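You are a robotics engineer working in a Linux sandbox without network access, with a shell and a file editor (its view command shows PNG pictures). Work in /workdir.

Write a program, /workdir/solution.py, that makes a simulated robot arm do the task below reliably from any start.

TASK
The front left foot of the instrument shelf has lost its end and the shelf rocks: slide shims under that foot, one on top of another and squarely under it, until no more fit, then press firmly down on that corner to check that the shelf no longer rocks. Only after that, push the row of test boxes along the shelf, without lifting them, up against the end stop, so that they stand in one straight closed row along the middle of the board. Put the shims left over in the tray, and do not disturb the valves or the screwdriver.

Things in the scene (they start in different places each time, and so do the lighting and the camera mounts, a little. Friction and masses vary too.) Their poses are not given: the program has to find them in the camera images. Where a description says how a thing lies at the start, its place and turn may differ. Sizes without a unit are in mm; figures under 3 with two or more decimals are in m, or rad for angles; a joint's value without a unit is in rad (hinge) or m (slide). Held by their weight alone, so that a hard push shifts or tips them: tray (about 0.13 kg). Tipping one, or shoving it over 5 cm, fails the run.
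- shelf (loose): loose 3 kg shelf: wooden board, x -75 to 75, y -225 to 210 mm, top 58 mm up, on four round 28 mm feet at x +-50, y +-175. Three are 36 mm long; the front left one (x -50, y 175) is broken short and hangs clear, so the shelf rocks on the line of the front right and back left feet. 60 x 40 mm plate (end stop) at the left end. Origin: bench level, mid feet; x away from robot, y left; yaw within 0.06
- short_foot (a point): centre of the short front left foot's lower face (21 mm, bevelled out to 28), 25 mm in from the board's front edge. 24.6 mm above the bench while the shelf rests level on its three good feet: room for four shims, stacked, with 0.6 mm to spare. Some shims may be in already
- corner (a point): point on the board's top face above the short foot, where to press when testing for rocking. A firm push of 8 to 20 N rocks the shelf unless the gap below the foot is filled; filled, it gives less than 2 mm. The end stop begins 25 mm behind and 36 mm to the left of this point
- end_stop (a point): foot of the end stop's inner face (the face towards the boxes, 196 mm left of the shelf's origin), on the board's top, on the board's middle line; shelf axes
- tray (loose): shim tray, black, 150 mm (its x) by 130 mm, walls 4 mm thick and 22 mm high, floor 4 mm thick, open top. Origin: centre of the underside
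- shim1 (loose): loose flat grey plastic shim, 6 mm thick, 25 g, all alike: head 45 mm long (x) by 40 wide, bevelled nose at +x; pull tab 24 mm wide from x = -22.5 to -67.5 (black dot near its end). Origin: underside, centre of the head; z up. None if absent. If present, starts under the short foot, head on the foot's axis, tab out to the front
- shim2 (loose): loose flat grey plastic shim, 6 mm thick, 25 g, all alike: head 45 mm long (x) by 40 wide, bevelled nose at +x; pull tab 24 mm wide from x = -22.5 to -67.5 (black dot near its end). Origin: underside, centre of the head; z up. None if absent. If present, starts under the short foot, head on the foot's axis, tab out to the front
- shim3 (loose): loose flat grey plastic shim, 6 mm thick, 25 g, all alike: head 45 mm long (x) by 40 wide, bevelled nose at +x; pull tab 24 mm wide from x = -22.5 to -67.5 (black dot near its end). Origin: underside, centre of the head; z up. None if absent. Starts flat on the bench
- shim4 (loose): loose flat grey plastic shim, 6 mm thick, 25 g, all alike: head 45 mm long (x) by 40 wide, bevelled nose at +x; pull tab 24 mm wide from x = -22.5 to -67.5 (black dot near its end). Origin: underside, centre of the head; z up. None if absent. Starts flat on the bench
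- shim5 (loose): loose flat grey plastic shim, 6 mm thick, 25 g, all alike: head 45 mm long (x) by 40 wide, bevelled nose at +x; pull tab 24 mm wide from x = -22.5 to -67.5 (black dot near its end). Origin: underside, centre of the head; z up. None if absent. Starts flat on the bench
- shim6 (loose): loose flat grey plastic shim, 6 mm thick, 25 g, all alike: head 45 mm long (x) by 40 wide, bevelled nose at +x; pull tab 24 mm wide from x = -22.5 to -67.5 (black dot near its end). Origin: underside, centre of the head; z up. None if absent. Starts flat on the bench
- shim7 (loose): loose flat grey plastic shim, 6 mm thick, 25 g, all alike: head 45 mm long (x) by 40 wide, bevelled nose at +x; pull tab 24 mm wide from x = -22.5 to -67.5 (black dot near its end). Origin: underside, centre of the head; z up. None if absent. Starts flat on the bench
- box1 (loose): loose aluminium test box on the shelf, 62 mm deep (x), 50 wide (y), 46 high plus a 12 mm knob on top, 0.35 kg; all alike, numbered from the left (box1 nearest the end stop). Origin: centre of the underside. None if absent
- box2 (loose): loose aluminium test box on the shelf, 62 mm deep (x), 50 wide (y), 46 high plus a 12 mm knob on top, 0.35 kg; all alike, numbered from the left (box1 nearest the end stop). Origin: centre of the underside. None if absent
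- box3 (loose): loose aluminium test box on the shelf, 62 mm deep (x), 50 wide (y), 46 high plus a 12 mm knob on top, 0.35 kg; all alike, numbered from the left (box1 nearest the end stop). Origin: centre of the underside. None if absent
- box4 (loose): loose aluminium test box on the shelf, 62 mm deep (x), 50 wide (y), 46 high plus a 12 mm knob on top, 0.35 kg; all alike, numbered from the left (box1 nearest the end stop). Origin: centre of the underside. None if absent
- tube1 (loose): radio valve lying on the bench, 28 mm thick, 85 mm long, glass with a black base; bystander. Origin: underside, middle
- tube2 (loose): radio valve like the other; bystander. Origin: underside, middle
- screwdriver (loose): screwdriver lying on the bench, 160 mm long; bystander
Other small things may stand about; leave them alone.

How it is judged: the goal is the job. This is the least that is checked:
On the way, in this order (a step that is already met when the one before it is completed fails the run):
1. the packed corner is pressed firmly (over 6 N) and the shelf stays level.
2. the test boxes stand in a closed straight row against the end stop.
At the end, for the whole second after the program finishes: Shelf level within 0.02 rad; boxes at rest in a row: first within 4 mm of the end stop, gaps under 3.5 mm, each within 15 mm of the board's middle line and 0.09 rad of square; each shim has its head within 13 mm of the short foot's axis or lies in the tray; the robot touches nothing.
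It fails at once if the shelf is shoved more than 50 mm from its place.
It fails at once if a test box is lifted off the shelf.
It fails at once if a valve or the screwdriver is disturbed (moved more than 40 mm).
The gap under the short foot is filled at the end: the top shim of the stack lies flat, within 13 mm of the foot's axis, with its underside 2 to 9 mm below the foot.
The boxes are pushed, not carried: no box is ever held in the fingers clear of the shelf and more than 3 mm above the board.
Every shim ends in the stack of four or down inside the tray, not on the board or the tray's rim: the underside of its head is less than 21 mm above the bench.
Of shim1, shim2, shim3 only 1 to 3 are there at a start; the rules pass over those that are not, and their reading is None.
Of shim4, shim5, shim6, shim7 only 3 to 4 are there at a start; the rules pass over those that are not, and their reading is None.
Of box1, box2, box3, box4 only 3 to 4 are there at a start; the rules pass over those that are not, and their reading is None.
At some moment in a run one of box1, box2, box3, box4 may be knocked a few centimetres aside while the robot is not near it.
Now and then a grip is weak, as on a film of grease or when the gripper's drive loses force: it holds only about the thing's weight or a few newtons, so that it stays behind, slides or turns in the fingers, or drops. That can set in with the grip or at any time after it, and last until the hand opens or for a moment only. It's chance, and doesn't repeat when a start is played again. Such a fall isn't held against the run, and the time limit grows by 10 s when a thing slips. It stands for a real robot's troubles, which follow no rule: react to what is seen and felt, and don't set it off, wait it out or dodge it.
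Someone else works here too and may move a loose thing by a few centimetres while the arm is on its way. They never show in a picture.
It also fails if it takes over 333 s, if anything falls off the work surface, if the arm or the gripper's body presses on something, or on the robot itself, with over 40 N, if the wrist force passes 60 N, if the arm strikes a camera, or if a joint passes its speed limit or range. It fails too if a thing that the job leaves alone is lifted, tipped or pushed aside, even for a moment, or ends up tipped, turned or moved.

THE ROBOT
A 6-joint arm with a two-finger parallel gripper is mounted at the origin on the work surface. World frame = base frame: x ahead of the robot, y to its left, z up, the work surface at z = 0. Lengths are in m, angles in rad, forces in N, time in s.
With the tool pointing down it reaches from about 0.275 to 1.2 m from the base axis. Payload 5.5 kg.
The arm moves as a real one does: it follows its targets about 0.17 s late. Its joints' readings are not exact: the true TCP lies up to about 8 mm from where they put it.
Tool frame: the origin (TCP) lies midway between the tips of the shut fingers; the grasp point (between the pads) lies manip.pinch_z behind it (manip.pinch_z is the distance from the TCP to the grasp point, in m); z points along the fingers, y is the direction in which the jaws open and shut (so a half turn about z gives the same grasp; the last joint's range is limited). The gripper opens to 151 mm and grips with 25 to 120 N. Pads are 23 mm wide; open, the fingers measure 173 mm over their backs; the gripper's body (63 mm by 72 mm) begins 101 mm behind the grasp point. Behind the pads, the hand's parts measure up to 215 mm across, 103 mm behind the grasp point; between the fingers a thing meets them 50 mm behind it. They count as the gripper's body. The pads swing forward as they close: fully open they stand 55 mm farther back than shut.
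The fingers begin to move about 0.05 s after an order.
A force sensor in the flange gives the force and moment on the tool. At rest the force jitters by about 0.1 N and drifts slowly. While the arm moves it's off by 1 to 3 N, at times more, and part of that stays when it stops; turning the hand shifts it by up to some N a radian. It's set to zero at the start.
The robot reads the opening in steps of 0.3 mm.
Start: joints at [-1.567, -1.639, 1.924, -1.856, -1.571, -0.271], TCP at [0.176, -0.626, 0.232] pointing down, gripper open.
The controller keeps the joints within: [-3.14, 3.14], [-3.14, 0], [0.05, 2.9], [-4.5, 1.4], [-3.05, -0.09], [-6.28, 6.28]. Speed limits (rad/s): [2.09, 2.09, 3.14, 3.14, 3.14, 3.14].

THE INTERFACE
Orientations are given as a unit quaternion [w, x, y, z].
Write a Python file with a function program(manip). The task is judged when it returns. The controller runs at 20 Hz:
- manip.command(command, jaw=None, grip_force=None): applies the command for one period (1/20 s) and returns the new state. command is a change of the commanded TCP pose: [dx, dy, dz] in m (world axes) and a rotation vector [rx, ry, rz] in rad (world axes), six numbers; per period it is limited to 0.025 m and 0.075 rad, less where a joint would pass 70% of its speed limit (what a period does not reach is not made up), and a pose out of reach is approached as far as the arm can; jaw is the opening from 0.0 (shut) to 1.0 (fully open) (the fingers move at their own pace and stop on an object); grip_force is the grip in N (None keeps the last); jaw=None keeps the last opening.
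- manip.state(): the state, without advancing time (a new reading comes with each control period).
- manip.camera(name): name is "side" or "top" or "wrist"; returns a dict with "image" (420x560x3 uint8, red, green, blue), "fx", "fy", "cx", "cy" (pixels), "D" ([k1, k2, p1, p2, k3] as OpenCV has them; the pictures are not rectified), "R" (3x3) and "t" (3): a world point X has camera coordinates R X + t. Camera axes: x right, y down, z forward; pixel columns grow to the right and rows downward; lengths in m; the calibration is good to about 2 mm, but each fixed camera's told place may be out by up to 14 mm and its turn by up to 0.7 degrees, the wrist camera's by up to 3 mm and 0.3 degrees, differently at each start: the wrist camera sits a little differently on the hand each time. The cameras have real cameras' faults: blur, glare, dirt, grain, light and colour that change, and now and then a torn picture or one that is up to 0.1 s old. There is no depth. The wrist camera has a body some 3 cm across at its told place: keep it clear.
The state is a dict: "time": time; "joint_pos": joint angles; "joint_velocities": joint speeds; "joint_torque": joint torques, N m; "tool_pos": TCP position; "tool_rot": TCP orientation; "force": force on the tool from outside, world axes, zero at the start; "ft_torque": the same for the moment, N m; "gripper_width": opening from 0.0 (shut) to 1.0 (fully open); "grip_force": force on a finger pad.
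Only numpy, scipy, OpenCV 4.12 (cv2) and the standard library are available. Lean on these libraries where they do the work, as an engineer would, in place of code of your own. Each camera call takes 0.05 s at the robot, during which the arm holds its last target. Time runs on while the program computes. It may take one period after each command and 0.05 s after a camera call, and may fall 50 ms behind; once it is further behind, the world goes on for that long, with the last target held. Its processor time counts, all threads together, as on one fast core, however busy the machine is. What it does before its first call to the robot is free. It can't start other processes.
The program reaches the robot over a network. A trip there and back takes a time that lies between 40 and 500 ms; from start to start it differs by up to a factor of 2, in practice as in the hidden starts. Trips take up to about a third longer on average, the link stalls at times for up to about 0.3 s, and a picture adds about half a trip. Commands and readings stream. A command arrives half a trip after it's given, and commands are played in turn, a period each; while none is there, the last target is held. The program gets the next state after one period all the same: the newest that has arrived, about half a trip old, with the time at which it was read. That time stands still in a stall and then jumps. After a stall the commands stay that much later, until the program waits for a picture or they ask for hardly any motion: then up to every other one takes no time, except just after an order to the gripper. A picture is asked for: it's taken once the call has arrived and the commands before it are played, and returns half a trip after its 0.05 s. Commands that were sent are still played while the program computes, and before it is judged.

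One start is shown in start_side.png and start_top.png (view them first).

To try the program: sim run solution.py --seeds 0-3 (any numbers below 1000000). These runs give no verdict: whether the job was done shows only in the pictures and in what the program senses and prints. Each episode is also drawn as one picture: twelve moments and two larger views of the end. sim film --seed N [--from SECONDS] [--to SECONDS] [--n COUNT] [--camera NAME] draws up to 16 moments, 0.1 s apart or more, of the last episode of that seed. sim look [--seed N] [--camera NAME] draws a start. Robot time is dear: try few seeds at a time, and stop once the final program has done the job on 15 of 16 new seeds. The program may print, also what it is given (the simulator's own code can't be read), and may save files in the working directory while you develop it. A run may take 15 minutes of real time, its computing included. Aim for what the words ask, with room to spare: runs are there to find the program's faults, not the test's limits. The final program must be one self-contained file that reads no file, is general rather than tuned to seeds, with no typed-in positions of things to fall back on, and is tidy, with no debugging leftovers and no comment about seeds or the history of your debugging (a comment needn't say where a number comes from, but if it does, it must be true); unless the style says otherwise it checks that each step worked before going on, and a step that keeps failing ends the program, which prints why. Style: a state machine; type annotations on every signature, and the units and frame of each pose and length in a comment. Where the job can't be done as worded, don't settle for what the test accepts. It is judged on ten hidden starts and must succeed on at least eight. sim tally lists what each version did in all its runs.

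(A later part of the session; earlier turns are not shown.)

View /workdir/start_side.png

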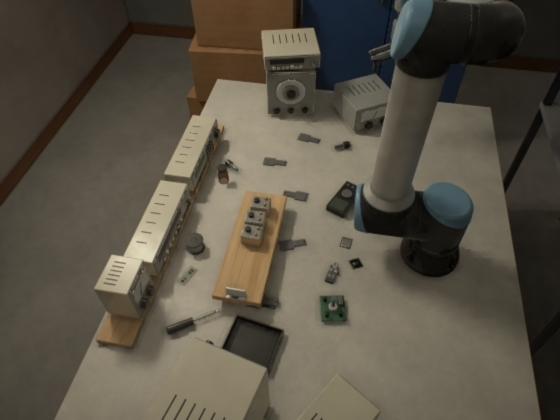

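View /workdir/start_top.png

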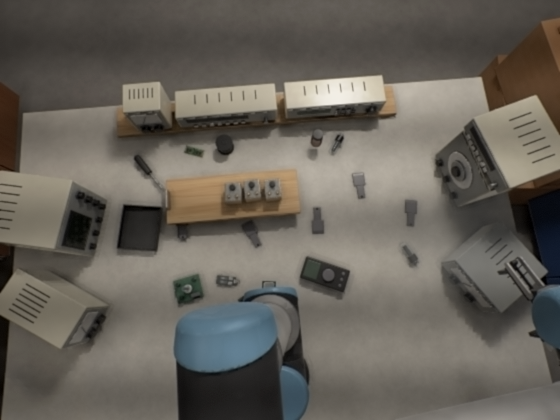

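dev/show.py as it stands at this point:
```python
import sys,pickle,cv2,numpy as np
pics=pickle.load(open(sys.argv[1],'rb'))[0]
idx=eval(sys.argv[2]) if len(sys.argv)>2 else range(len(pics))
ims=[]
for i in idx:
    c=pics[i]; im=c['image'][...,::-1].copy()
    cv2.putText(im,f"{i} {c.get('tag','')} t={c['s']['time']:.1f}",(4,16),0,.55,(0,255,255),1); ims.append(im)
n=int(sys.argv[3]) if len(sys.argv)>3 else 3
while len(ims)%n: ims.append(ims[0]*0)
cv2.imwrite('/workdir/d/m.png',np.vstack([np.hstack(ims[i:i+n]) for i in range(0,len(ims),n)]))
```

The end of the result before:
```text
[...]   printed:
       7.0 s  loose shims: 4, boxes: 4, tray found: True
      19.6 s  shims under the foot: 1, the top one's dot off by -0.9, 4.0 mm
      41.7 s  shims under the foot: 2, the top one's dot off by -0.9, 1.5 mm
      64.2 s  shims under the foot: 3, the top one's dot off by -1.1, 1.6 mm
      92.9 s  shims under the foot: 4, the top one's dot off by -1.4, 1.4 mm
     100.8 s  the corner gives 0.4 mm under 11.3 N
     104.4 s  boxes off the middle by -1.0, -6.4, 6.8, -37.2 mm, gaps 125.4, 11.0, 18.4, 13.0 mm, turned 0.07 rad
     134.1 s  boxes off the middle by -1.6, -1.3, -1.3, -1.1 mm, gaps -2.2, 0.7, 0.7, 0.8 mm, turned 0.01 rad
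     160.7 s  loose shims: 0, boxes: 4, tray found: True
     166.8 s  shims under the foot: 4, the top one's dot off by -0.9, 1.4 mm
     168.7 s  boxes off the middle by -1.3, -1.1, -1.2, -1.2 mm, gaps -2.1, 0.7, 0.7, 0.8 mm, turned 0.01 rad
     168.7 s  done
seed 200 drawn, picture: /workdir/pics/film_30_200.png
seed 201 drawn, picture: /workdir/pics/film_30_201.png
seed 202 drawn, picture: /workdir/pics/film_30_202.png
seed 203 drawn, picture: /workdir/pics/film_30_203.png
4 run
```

```bash
cd /workdir && cat > dev/ends.py <<'E'
import sys,cv2,glob,numpy as np,os
ims=[]
for s in sys.argv[1:]:
    f=max(glob.glob(f'/workdir/pics/film_*_{s}.png'),key=os.path.getmtime)
    im=cv2.imread(f)[675:]
    cv2.putText(im,s,(10,60),0,1,(0,0,255),2)
    ims.append(im)
cv2.imwrite('/workdir/d/m.png',np.vstack(ims)); print(np.vstack(ims).shape)
E
python3 dev/ends.py 200 201 202 203
```

View /workdir/d/m.png

```text
(1800, 1200, 3)
```

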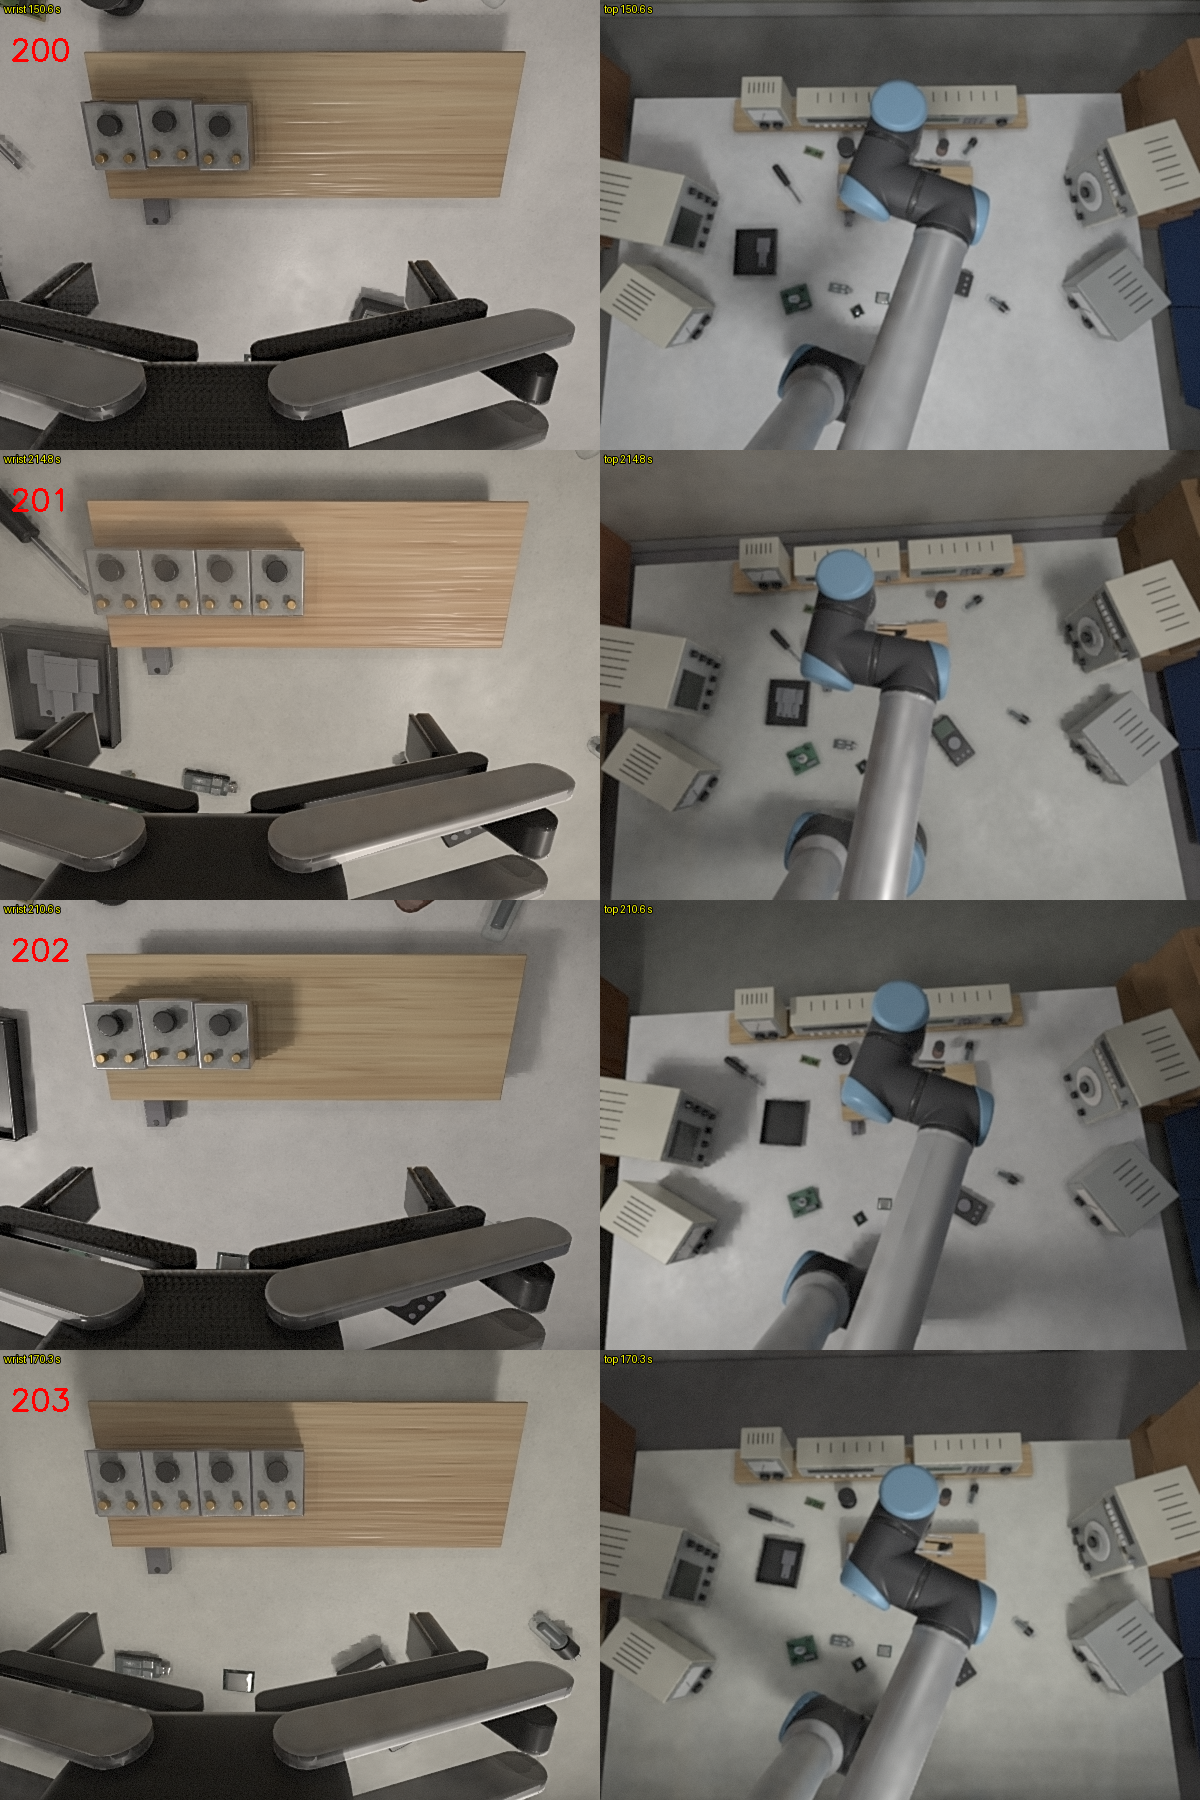

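```bash
cd /workdir && sim run solution.py --seeds 204-207; python3 dev/ends.py 204 205 206 207
```

View /workdir/d/m.png

```text
seed 204: ran (210.56 s, 4.62 s of it while the program computed)
  peaks (forces smoothed over 0.04 s; joint_speed as a share of its limit): {'wrist_N': 20.7, 'joint_speed': 0.61}; upsets: ['box1 knocked at 24.5 s']
  printed:
       7.3 s  loose shims: 5, boxes: 4, tray found: True
      22.6 s  shims under the foot: 1, the top one's dot off by 3.5, 5.4 mm
      46.0 s  shims under the foot: 2, the top one's dot off by -0.1, 1.9 mm
      70.0 s  shims under the foot: 3, the top one's dot off by -0.4, 2.0 mm
     100.3 s  shims under the foot: 4, the top one's dot off by -0.7, 1.9 mm
     114.3 s  the corner gives 0.2 mm under 10.9 N
     118.0 s  boxes off the middle by 36.6, 2.6, -6.4, -3.5 mm, gaps 146.7, -3.0, 6.8, 9.2 mm, turned 0.25 rad
     151.0 s  boxes off the middle by -2.6, -2.0, -1.5, -1.1 mm, gaps -0.6, 0.5, 0.5, 0.5 mm, turned 0.00 rad
     200.7 s  loose shims: 0, boxes: 4, tray found: True
     207.0 s  shims under the foot: 4, the top one's dot off by -0.4, 2.1 mm
     209.0 s  boxes off the middle by -2.6, -2.0, -1.4, -0.9 mm, gaps -0.5, 0.4, 0.5, 0.5 mm, turned 0.01 rad
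     209.0 s  done
seed 205: ran (185.29 s, 4.33 s of it while the program computed)
  peaks (forces smoothed over 0.04 s; joint_speed as a share of its limit): {'wrist_N': 22.16, 'joint_speed': 0.48}; upsets: ['tray was moved 21 mm at 10.4 s', 'box1 knocked at 12.6 s']
  printed:
       7.2 s  loose shims: 4, boxes: 4, tray found: True
      24.2 s  shims under the foot: 1, the top one's dot off by -0.4, 3.7 mm
      47.3 s  shims under the foot: 2, the top one's dot off by -0.5, 0.7 mm
      71.2 s  shims under the foot: 3, the top one's dot off by 0.3, 0.8 mm
     101.7 s  shims under the foot: 4, the top one's dot off by -0.3, 0.7 mm
     111.8 s  the corner gives 0.2 mm under 10.4 N
     115.5 s  boxes off the middle by 31.5, -0.4, 8.0, -3.3 mm, gaps 143.1, -1.4, 12.4, 12.5 mm, turned 0.26 rad
     149.2 s  boxes off the middle by -2.2, -1.2, -1.2, -0.6 mm, gaps -2.5, 0.6, 0.7, 0.7 mm, turned 0.00 rad
     175.8 s  loose shims: 0, boxes: 4, tray found: True
     181.8 s  shims under the foot: 4, the top one's dot off by 0.2, 0.8 mm
     183.8 s  boxes off the middle by -1.9, -0.9, -1.0, -0.3 mm, gaps -1.5, 0.4, 0.6, 0.6 mm, turned 0.01 rad
     183.8 s  done
seed 206: ran (173.01 s, 5.12 s of it while the program computed)
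  peaks (forces smoothed over 0.04 s; joint_speed as a share of its limit): {'wrist_N': 23.12, 'joint_speed': 0.46}; upsets: ['box3 knocked at 56.1 s', 'tray was moved 22 mm at 145.5 s']
  printed:
       7.7 s  loose shims: 3, boxes: 4, tray found: True
      25.3 s  shims under the foot: 2, the top one's dot off by 1.0, 1.0 mm
      50.4 s  shims under the foot: 3, the top one's dot off by -0.7, 1.4 mm
      81.4 s  shims under the foot: 4, the top one's dot off by -0.5, 1.3 mm
      90.6 s  the corner gives 0.4 mm under 11.1 N
      97.4 s  boxes off the middle by -4.0, -4.9, 6.5 mm, gaps 129.0, 7.7, 76.4 mm, turned 0.04 rad
     131.4 s  boxes off the middle by -2.8, -2.1, -1.7 mm, gaps -1.7, 0.4, 0.7 mm, turned 0.01 rad
     160.2 s  loose shims: 0, boxes: 3, tray found: True
     166.4 s  shims under the foot: 4, the top one's dot off by -0.3, 1.5 mm
     171.4 s  boxes off the middle by -2.9, -2.2, -1.8 mm, gaps -1.9, 0.3, 0.9 mm, turned 0.01 rad
    Stopped: a box has left the shelf and may not be lifted back; the rest of the job is done
seed 207: ran (219.39 s, 4.78 s of it while the program computed)
  peaks (forces smoothed over 0.04 s; joint_speed as a share of its limit): {'wrist_N': 21.55, 'joint_speed': 0.47}; upsets: ['tray was moved 16 mm at 10.6 s', 'box3 knocked at 43.1 s']
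  printed:
       7.8 s  loose shims: 5, boxes: 3, tray found: True
      27.6 s  shims under the foot: 1, the top one's dot off by 2.3, 2.8 mm
      52.3 s  shims under the foot: 2, the top one's dot off by 0.0, 1.4 mm
      78.0 s  shims under the foot: 3, the top one's dot off by 0.0, 1.3 mm
     110.0 s  shims under the foot: 4, the top one's dot off by -0.1, 1.2 mm
     121.2 s  the corner gives 0.3 mm under 11.1 N
     125.1 s  boxes off the middle by 3.2, -28.6, -4.0 mm, gaps 190.9, 33.1, 1.8 mm, turned 0.26 rad
     157.1 s  boxes off the middle by -0.8, -0.4, 0.3 mm, gaps -1.1, 0.6, 1.1 mm, turned 0.01 rad
     209.3 s  loose shims: 0, boxes: 3, tray found: True
     215.8 s  shims under the foot: 4, the top one's dot off by 0.2, 1.2 mm
     217.8 s  boxes off the middle by -1.2, -0.6, 0.1 mm, gaps -1.1, 0.8, 1.1 mm, turned 0.01 rad
     217.8 s  done
seed 204 drawn, picture: /workdir/pics/film_34_204.png
seed 205 drawn, picture: /workdir/pics/film_34_205.png
seed 206 drawn, picture: /workdir/pics/film_34_206.png
seed 207 drawn, picture: /workdir/pics/film_34_207.png
4 run
(1800, 1200, 3)
```

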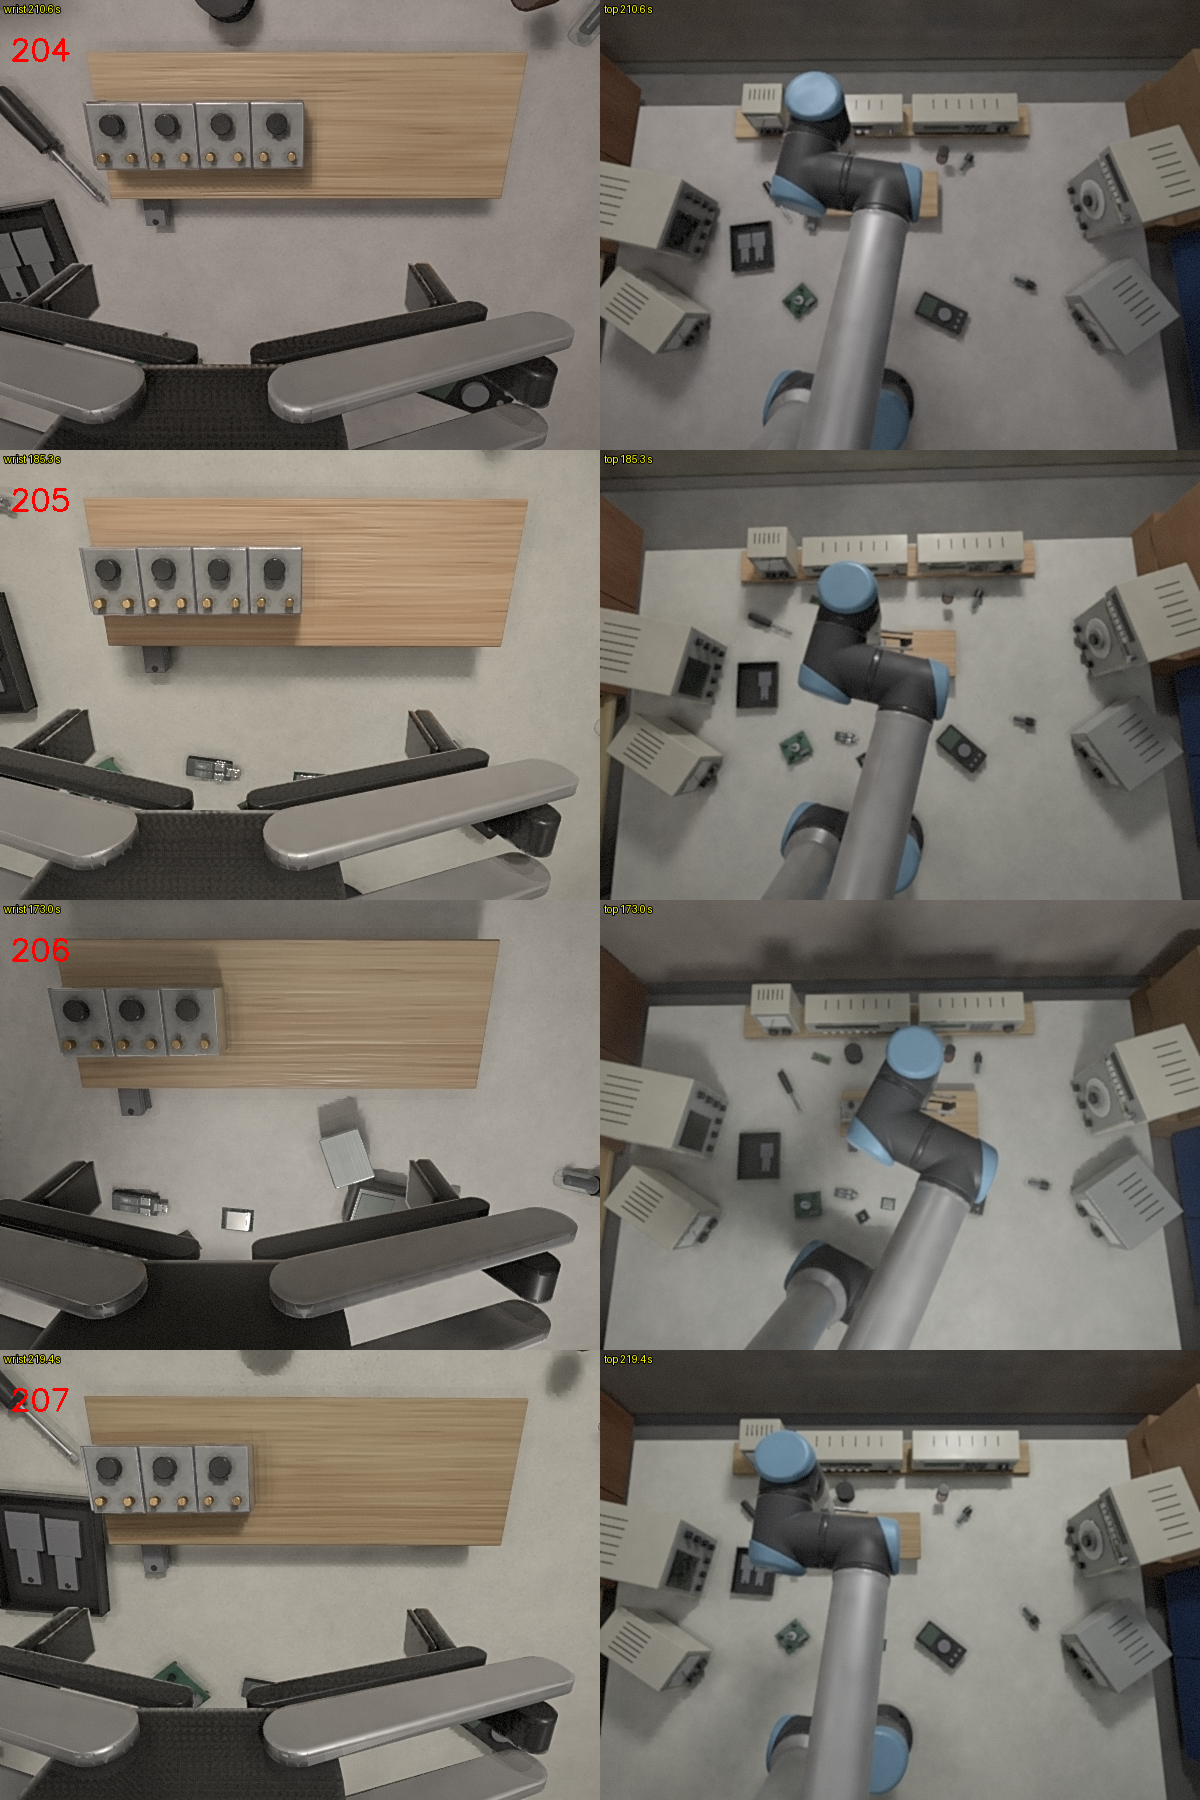

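```bash
cd /workdir && sim film --seed 206 --from 55.8 --to 57.3 --n 16 --camera side; sim film --seed 206 --from 55.8 --to 57.3 --n 16 --camera top; ls -t pics | head -3
```

```text
picture: /workdir/pics/part_5_206.png
picture: /workdir/pics/part_6_206.png
part_6_206.png
part_5_206.png
film_34_207.png
```

View /workdir/pics/part_5_206.png

View /workdir/pics/part_6_206.png

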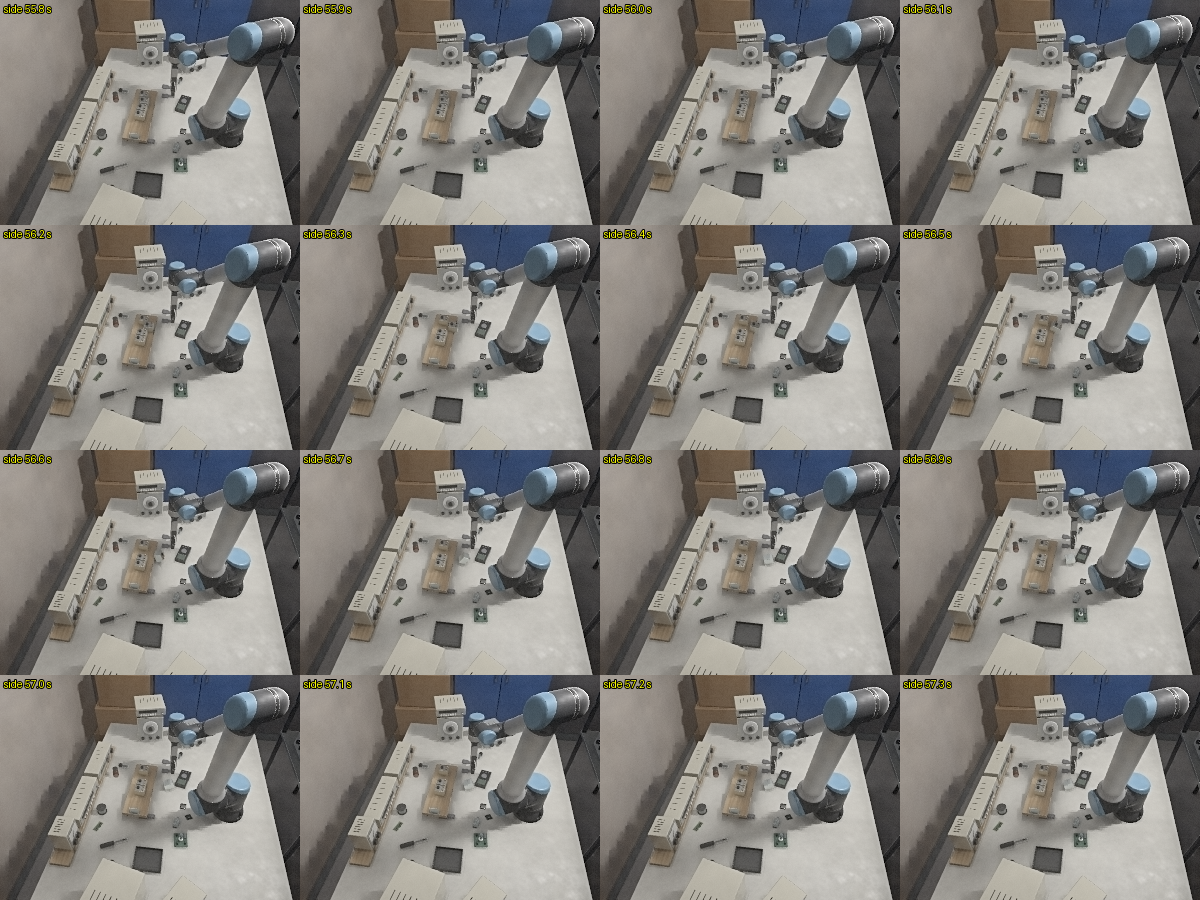

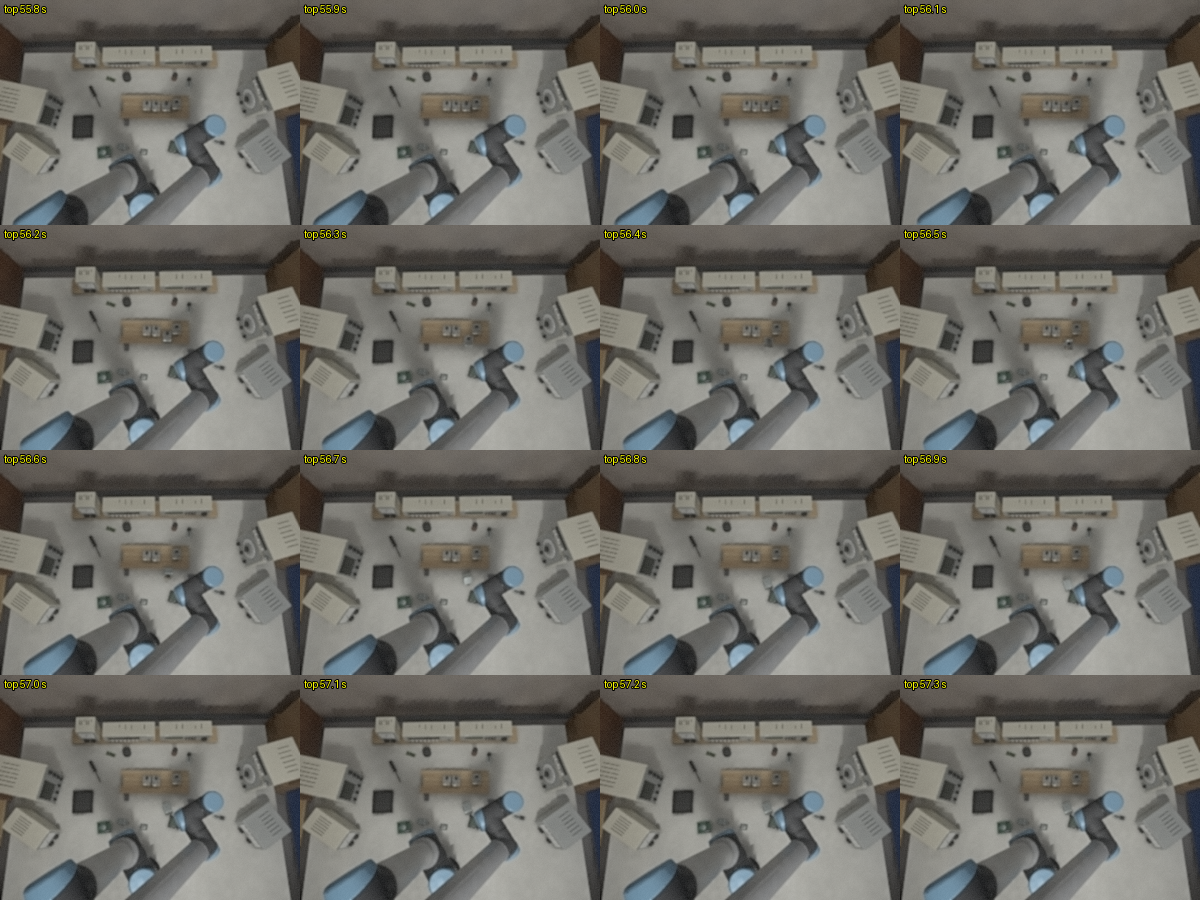

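```bash
cd /workdir && sim run solution.py --seeds 208-211; python3 dev/ends.py 208 209 210 211
```

View /workdir/d/m.png

```text
seed 208: ran (210.54 s, 4.79 s of it while the program computed)
  peaks (forces smoothed over 0.04 s; joint_speed as a share of its limit): {'wrist_N': 22.06, 'joint_speed': 0.44}; upsets: ['box1 knocked at 31.9 s']
  printed:
       7.8 s  loose shims: 5, boxes: 3, tray found: True
      30.1 s  shims under the foot: 1, the top one's dot off by -0.9, -2.9 mm
      40.0 s  the grasp missed or is weak
      63.5 s  shims under the foot: 2, the top one's dot off by -0.2, 0.8 mm
      88.4 s  shims under the foot: 3, the top one's dot off by -0.0, 0.9 mm
      92.8 s  there is no shim where one was seen
     101.9 s  the grasp missed or is weak
     131.9 s  shims under the foot: 4, the top one's dot off by -0.0, 0.8 mm
     142.0 s  the corner gives 0.2 mm under 10.7 N
     145.7 s  boxes off the middle by -45.1, 3.6, 0.5 mm, gaps 172.7, 26.4, 17.8 mm, turned 0.03 rad
     172.5 s  boxes off the middle by 1.0, 1.1, 0.3 mm, gaps 1.8, 0.0, 0.3 mm, turned 0.00 rad
     200.5 s  loose shims: 0, boxes: 3, tray found: True
     206.9 s  shims under the foot: 4, the top one's dot off by 0.3, 0.8 mm
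     209.0 s  boxes off the middle by 0.8, 0.9, 0.1 mm, gaps 1.8, 0.2, 0.4 mm, turned 0.01 rad
     209.0 s  done
seed 209: ran (197.51 s, 4.95 s of it while the program computed)
  peaks (forces smoothed over 0.04 s; joint_speed as a share of its limit): {'wrist_N': 17.64, 'joint_speed': 0.53}
  printed:
       7.2 s  loose shims: 5, boxes: 3, tray found: True
      24.8 s  shims under the foot: 2, the top one's dot off by -1.8, -2.9 mm
      47.1 s  shims under the foot: 3, the top one's dot off by 0.5, 1.2 mm
      76.0 s  shims under the foot: 4, the top one's dot off by 0.5, 1.3 mm
      86.8 s  the corner gives 0.2 mm under 10.4 N
      90.4 s  boxes off the middle by 2.8, 3.8, -8.6 mm, gaps 189.8, 11.5, 8.8 mm, turned 0.07 rad
     119.8 s  boxes off the middle by -1.1, -0.6, -0.4 mm, gaps -1.4, 0.4, 1.2 mm, turned 0.01 rad
     187.6 s  loose shims: 0, boxes: 3, tray found: True
     194.0 s  shims under the foot: 4, the top one's dot off by 0.9, 1.3 mm
     196.0 s  boxes off the middle by -0.6, -0.4, 0.0 mm, gaps -1.4, 0.6, 0.9 mm, turned 0.01 rad
     196.0 s  done
seed 210: ran (176.02 s, 4.44 s of it while the program computed)
  peaks (forces smoothed over 0.04 s; joint_speed as a share of its limit): {'wrist_N': 20.41, 'joint_speed': 0.45}; upsets: ['tray was moved 23 mm at 10.4 s', 'box3 knocked at 39.7 s']
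  printed:
       7.7 s  loose shims: 3, boxes: 3, tray found: True
      27.1 s  shims under the foot: 1, the top one's dot off by 2.4, -0.7 mm
      36.4 s  the grasp missed or is weak
      58.7 s  shims under the foot: 2, the top one's dot off by 0.4, 1.6 mm
      83.7 s  shims under the foot: 3, the top one's dot off by 0.8, 1.8 mm
     114.7 s  shims under the foot: 4, the top one's dot off by 0.1, 1.5 mm
     123.0 s  the corner gives 0.3 mm under 10.0 N
     126.7 s  boxes off the middle by -5.2, 1.5, -5.2 mm, gaps 129.8, 9.3, 78.4 mm, turned 0.05 rad
     141.2 s  boxes off the middle by -6.1, 0.5, -8.1 mm, gaps -0.2, 0.6, 0.9 mm, turned 0.01 rad
     160.1 s  boxes off the middle by -1.3, 0.5, -1.0 mm, gaps -0.1, 0.5, 1.0 mm, turned 0.01 rad
     166.5 s  loose shims: 0, boxes: 3, tray found: True
     172.5 s  shims under the foot: 4, the top one's dot off by -0.1, 1.9 mm
     174.5 s  boxes off the middle by -1.0, 0.8, -0.8 mm, gaps -0.2, 0.4, 1.1 mm, turned 0.01 rad
     174.5 s  done
seed 211: ran (186.33 s, 4.71 s of it while the program computed)
  peaks (forces smoothed over 0.04 s; joint_speed as a share of its limit): {'wrist_N': 17.94, 'joint_speed': 0.51}; upsets: ['tray was moved 22 mm at 9.8 s', 'box4 knocked at 26.3 s']
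  printed:
       7.0 s  loose shims: 4, boxes: 4, tray found: True
      16.7 s  shims under the foot: 0, the top one's dot off by 0.0, 0.0 mm
      43.5 s  shims under the foot: 1, the top one's dot off by -0.6, 1.1 mm
      68.0 s  shims under the foot: 2, the top one's dot off by -0.6, 0.7 mm
      91.2 s  shims under the foot: 3, the top one's dot off by -0.7, 0.8 mm
     101.2 s  the grasp missed or is weak
     130.3 s  shims under the foot: 4, the top one's dot off by -1.0, 0.8 mm
     139.4 s  the corner gives 0.3 mm under 11.0 N
     143.0 s  boxes off the middle by 6.2, -2.4, -7.1, -8.9 mm, gaps 122.4, 15.3, 5.5, 0.5 mm, turned 0.06 rad
     170.5 s  boxes off the middle by -0.5, -2.5, -0.6, -0.8 mm, gaps -1.3, 0.4, 0.4, 0.8 mm, turned 0.01 rad
     176.7 s  loose shims: 0, boxes: 4, tray found: True
     182.9 s  shims under the foot: 4, the top one's dot off by -0.8, 0.6 mm
     184.8 s  boxes off the middle by -0.5, -2.4, -0.9, -0.9 mm, gaps -1.5, 0.5, 0.5, 0.6 mm, turned 0.01 rad
     184.8 s  done
seed 208 drawn, picture: /workdir/pics/film_38_208.png
seed 209 drawn, picture: /workdir/pics/film_38_209.png
seed 210 drawn, picture: /workdir/pics/film_38_210.png
seed 211 drawn, picture: /workdir/pics/film_38_211.png
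4 run
(1800, 1200, 3)
```

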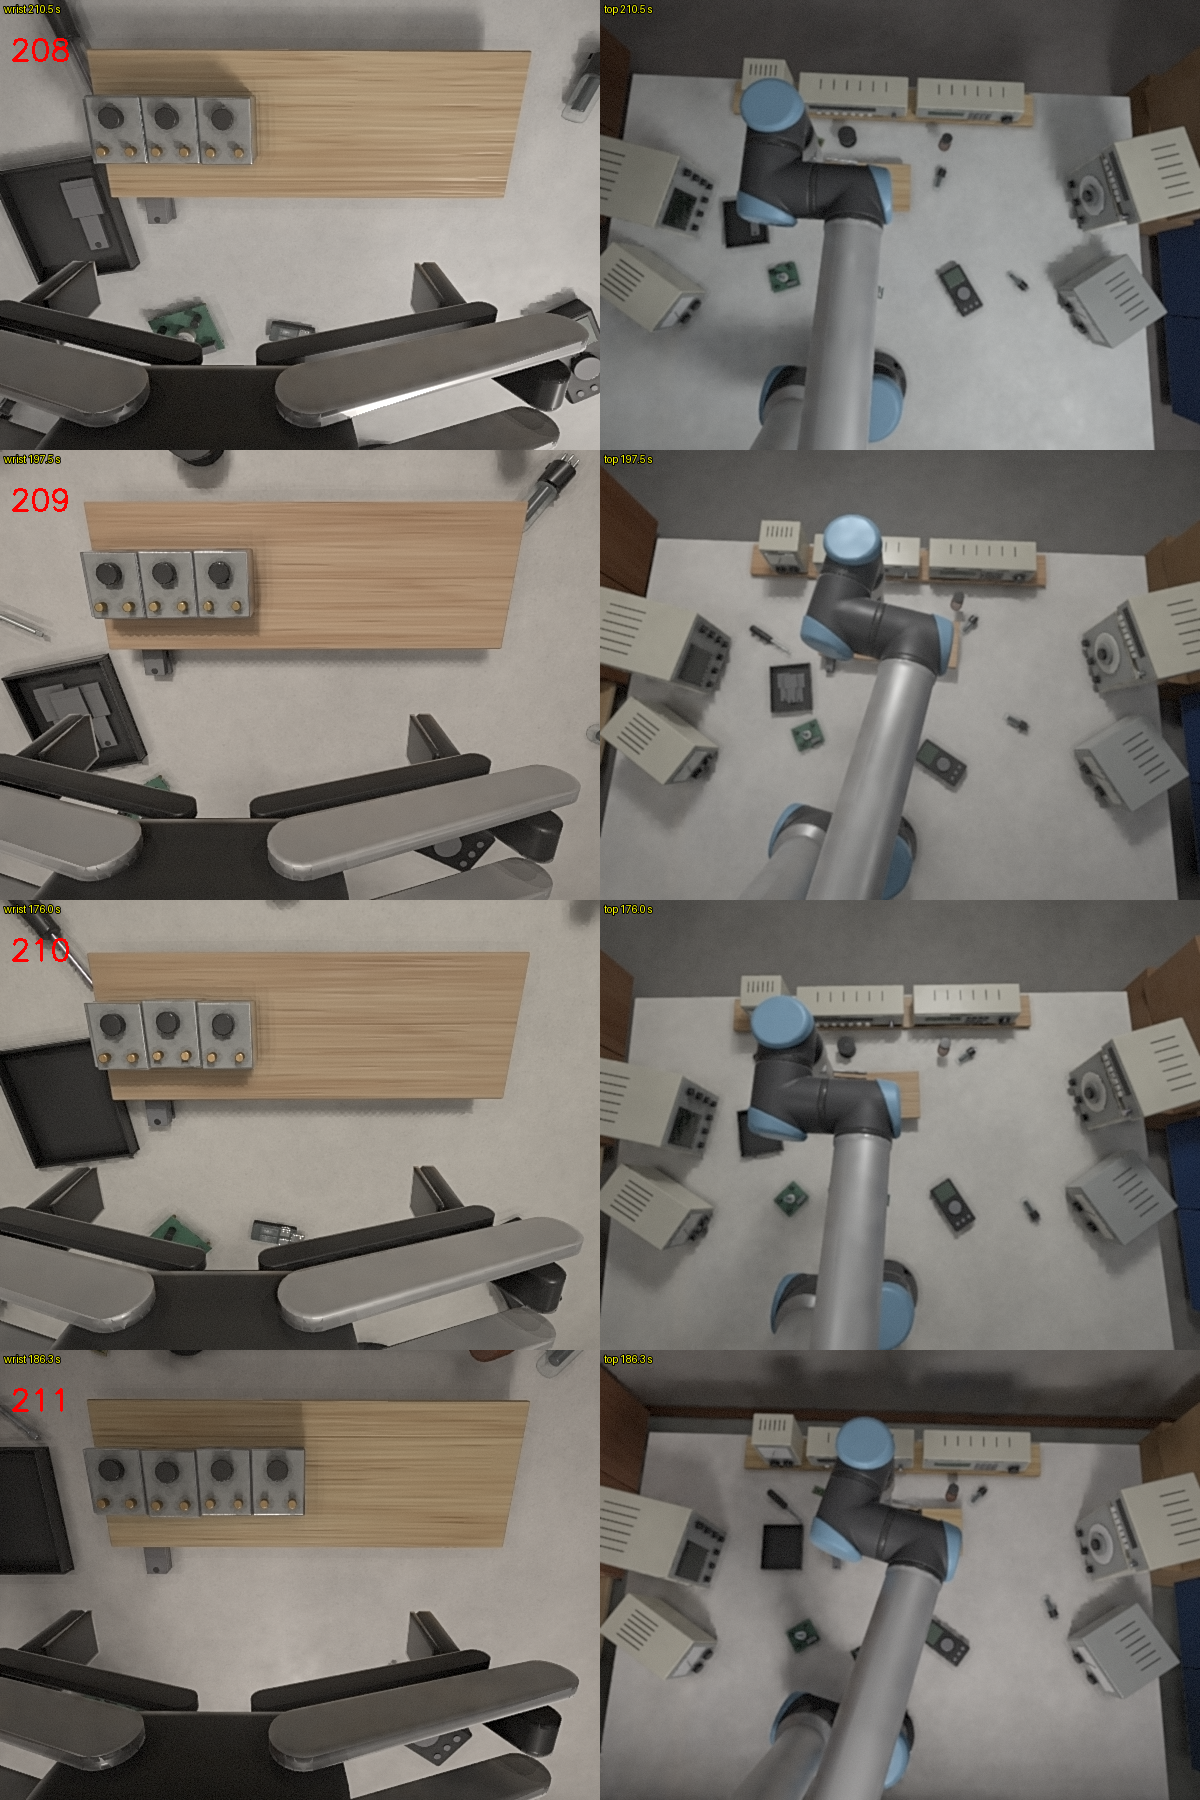

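```bash
cd /workdir && sim look --seed 208 --camera top; sim run solution.py --seeds 212-215; python3 dev/ends.py 212 213 214 215; ls -t pics | head -6
```

View /workdir/d/m.png

```text
picture: /workdir/pics/look_16.png
seed 212: ran (234.82 s, 4.96 s of it while the program computed)
  peaks (forces smoothed over 0.04 s; joint_speed as a share of its limit): {'wrist_N': 21.74, 'joint_speed': 0.49}
  printed:
       7.3 s  loose shims: 4, boxes: 3, tray found: True
      24.3 s  shims under the foot: 1, the top one's dot off by -0.7, -1.2 mm
      40.7 s  the shim has slipped in the fingers
      51.6 s  shims under the foot: 1, the top one's dot off by 1.3, -1.3 mm
      75.7 s  shims under the foot: 2, the top one's dot off by -1.3, 1.5 mm
      99.6 s  shims under the foot: 3, the top one's dot off by -1.1, 0.8 mm
     118.1 s  the shim has slipped in the fingers
     129.9 s  shims under the foot: 3, the top one's dot off by 1.3, 0.9 mm
     159.3 s  shims under the foot: 4, the top one's dot off by -1.5, 0.8 mm
     168.2 s  the corner gives 0.4 mm under 10.8 N
     171.9 s  boxes off the middle by -1.0, -3.4, 4.6 mm, gaps 125.3, 75.4, 12.4 mm, turned 0.06 rad
     197.1 s  boxes off the middle by -1.3, -0.8, -0.8 mm, gaps -2.1, 0.9, 0.3 mm, turned 0.02 rad
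     225.1 s  loose shims: 0, boxes: 3, tray found: True
     231.3 s  shims under the foot: 4, the top one's dot off by -1.5, 0.8 mm
     233.3 s  boxes off the middle by -1.8, -1.3, -1.1 mm, gaps -2.0, 1.0, 0.2 mm, turned 0.02 rad
     233.3 s  done
seed 213: ran (215.98 s, 4.88 s of it while the program computed)
  peaks (forces smoothed over 0.04 s; joint_speed as a share of its limit): {'wrist_N': 20.12, 'joint_speed': 0.42}
  printed:
       7.7 s  loose shims: 5, boxes: 3, tray found: True
      26.7 s  shims under the foot: 1, the top one's dot off by -0.4, -3.0 mm
      51.1 s  shims under the foot: 2, the top one's dot off by 0.4, 1.0 mm
      76.8 s  shims under the foot: 3, the top one's dot off by 0.1, 1.2 mm
     108.7 s  shims under the foot: 4, the top one's dot off by 0.3, 1.1 mm
     118.6 s  the corner gives 0.3 mm under 11.0 N
     122.3 s  boxes off the middle by -3.6, -8.3, -9.1 mm, gaps 187.4, 14.8, 11.9 mm, turned 0.05 rad
     153.0 s  boxes off the middle by -0.5, -0.4, -0.5 mm, gaps -2.1, 0.9, 1.0 mm, turned 0.00 rad
     206.1 s  loose shims: 0, boxes: 3, tray found: True
     212.3 s  shims under the foot: 4, the top one's dot off by 0.2, 0.9 mm
     214.4 s  boxes off the middle by -0.6, -0.4, -0.5 mm, gaps -2.1, 0.8, 1.0 mm, turned 0.01 rad
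     214.4 s  done
seed 214: ran (183.39 s, 4.88 s of it while the program computed)
  peaks (forces smoothed over 0.04 s; joint_speed as a share of its limit): {'wrist_N': 22.38, 'joint_speed': 0.5}; upsets: ['tray was moved 24 mm at 10.4 s', 'box4 knocked at 20.5 s']
  printed:
       7.4 s  loose shims: 4, boxes: 4, tray found: True
      18.5 s  shims under the foot: 0, the top one's dot off by 0.0, 0.0 mm
      46.6 s  shims under the foot: 1, the top one's dot off by -0.8, 0.8 mm
      70.7 s  shims under the foot: 2, the top one's dot off by -1.0, 0.7 mm
      94.7 s  shims under the foot: 3, the top one's dot off by -1.0, 0.9 mm
     126.0 s  shims under the foot: 4, the top one's dot off by -1.3, 0.6 mm
     134.6 s  the corner gives 0.3 mm under 10.9 N
     138.2 s  boxes off the middle by 4.4, -0.7, -2.5, -29.1 mm, gaps 130.6, 12.5, 10.1, 7.5 mm, turned 0.07 rad
     167.3 s  boxes off the middle by -1.4, -1.7, -2.3, -0.9 mm, gaps -0.5, 0.3, 0.0, 0.7 mm, turned 0.01 rad
     173.6 s  loose shims: 0, boxes: 4, tray found: True
     179.9 s  shims under the foot: 4, the top one's dot off by -1.1, 0.9 mm
     181.9 s  boxes off the middle by -1.5, -1.6, -2.3, -0.9 mm, gaps -0.4, 0.2, 0.3, 1.0 mm, turned 0.00 rad
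     181.9 s  done
seed 215: ran (216.54 s, 5.07 s of it while the program computed)
  peaks (forces smoothed over 0.04 s; joint_speed as a share of its limit): {'wrist_N': 25.73, 'joint_speed': 0.55}; upsets: ['box1 knocked at 51.9 s', 'tray was moved 25 mm at 191.6 s']
  printed:
       7.6 s  loose shims: 4, boxes: 3, tray found: True
      21.6 s  shims under the foot: 1, the top one's dot off by 3.4, 1.0 mm
      46.3 s  shims under the foot: 2, the top one's dot off by -0.4, 1.7 mm
      56.1 s  the grasp missed or is weak
      80.3 s  shims under the foot: 3, the top one's dot off by -1.8, 1.6 mm
     110.8 s  shims under the foot: 4, the top one's dot off by -1.3, 1.6 mm
     120.6 s  the corner gives 0.4 mm under 10.5 N
     124.4 s  boxes off the middle by 14.9, 0.5, 7.3 mm, gaps 180.4, 20.4, 11.0 mm, turned 0.04 rad
     150.8 s  boxes off the middle by -2.2, -0.5, -1.8 mm, gaps -1.2, 0.5, 0.5 mm, turned 0.01 rad
     160.8 s  the grasp missed or is weak
     171.8 s  moving a shim into the open
     206.4 s  loose shims: 0, boxes: 3, tray found: True
     212.9 s  shims under the foot: 4, the top one's dot off by -1.3, 1.2 mm
     215.0 s  boxes off the middle by -2.4, -0.6, -1.9 mm, gaps -1.0, 0.4, 0.6 mm, turned 0.01 rad
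     215.0 s  done
seed 212 drawn, picture: /workdir/pics/film_42_212.png
seed 213 drawn, picture: /workdir/pics/film_42_213.png
seed 214 drawn, picture: /workdir/pics/film_42_214.png
seed 215 drawn, picture: /workdir/pics/film_42_215.png
4 run
(1800, 1200, 3)
film_42_215.png
film_42_214.png
film_42_213.png
film_42_212.png
look_16.png
film_38_211.png
```

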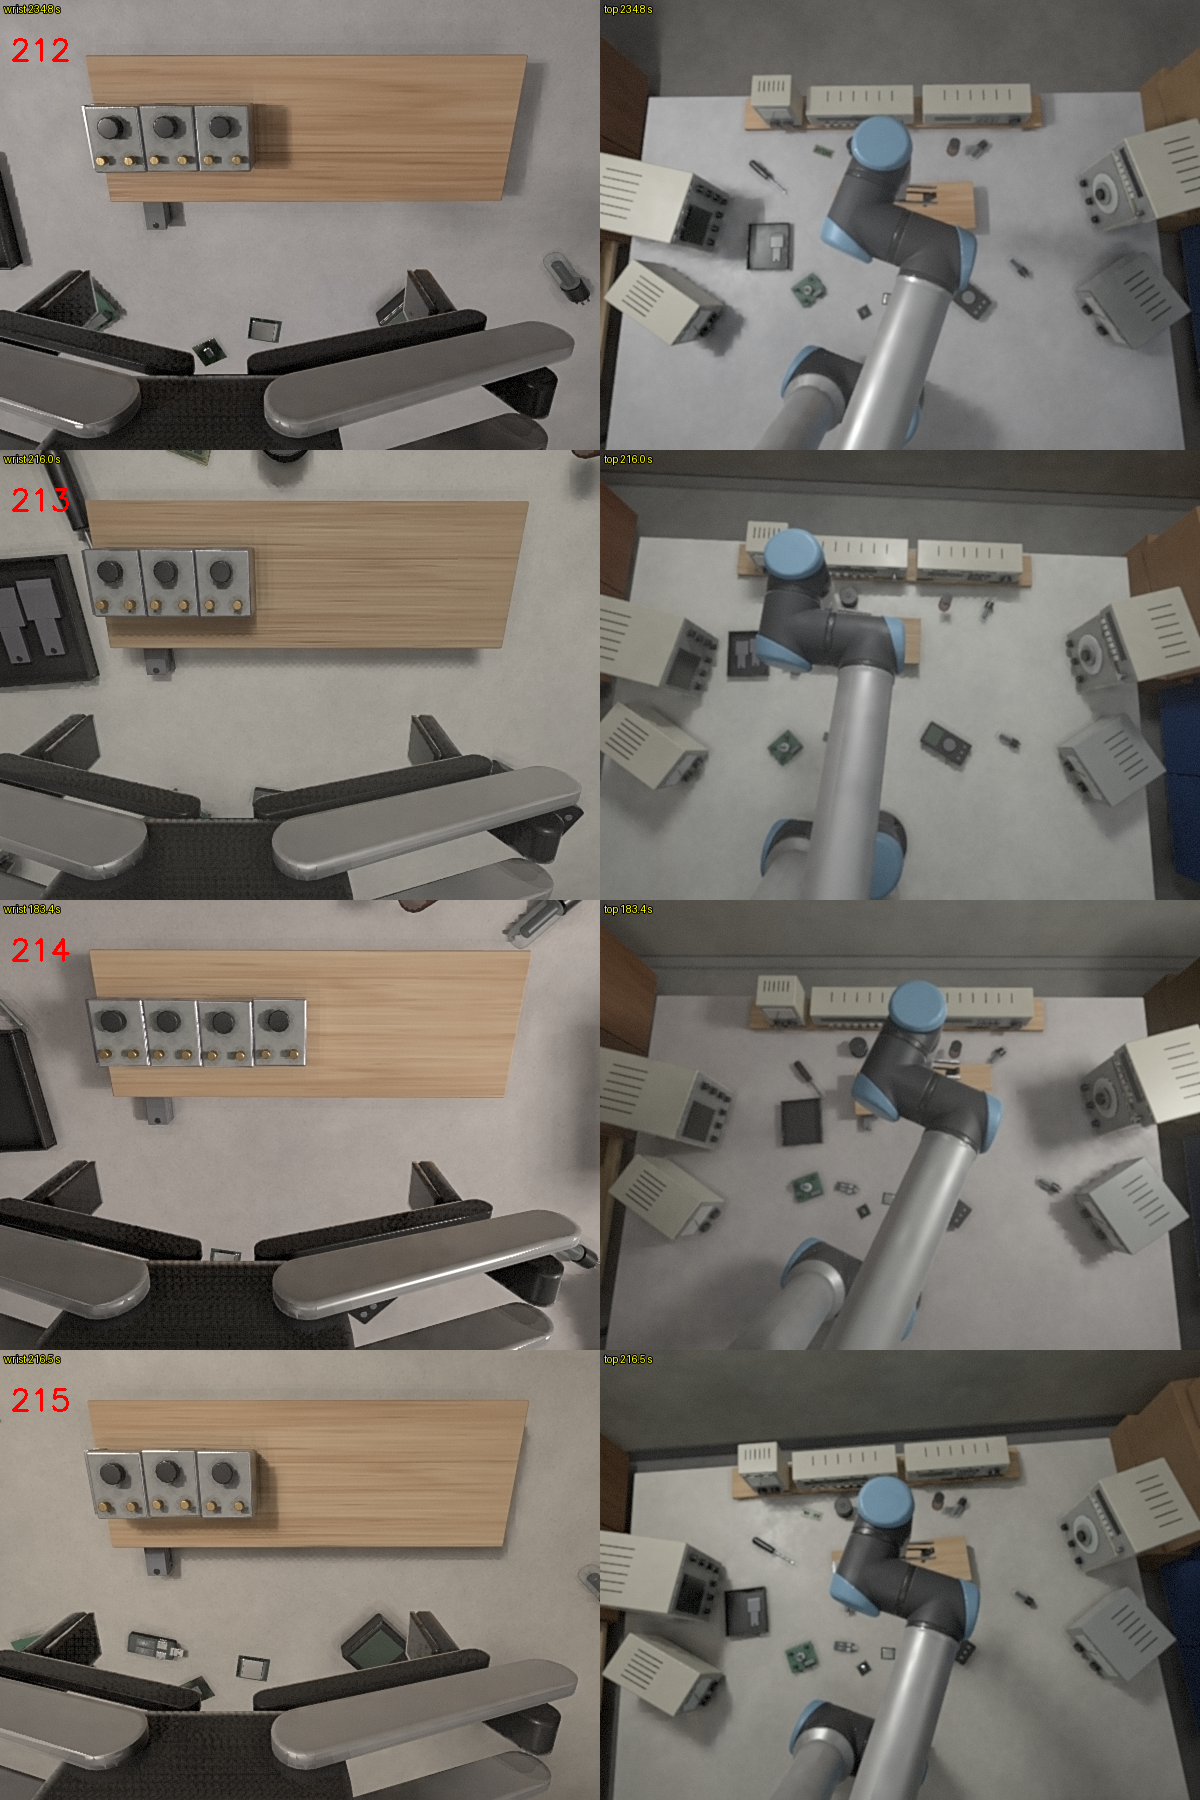

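View /workdir/pics/look_16.png

```bash
cd /workdir && sim tally | tail -4; grep -nEi "seed|debug|pickle|open\(|imwrite|TODO" solution.py; python3 - <<'E'
import ast
t=ast.parse(open('/workdir/solution.py').read())
print([f.name for f in ast.walk(t) if isinstance(f,ast.FunctionDef) and (f.returns is None or any(a.annotation is None and a.arg!='self' for a in f.args.args))])
E
```

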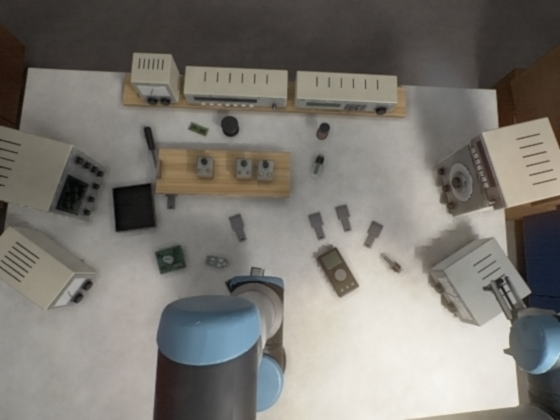

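```text
version 10, dev/rec.py: 4 runs, on seeds 13,100-102; peak wrist force 21 N, highest fall 3 mm, largest shift of a thing to be left alone 0 mm
version 11, dev/r1.py: 1 runs, on seeds 13; peak wrist force 21 N, highest fall 6 mm, largest shift of a thing to be left alone 0 mm
version 12, dev/r2.py: 1 runs, on seeds 9; peak wrist force 24 N, highest fall 51 mm, largest shift of a thing to be left alone 0 mm
version 13, solution.py as it stands: 16 runs, on seeds 200-215; peak wrist force 26 N, highest fall 16 mm, largest shift of a thing to be left alone 2 mm
[]
```

```bash
cd /workdir && sim tally --help 2>&1 | head -20; sim film --seed 206 --from 55.9 --to 58.0 --n 2 --camera top
```

```text
usage: sim tally [-h] [program]

positional arguments:
  program

options:
  -h, --help  show this help message and exit
picture: /workdir/pics/part_7_206.png
```

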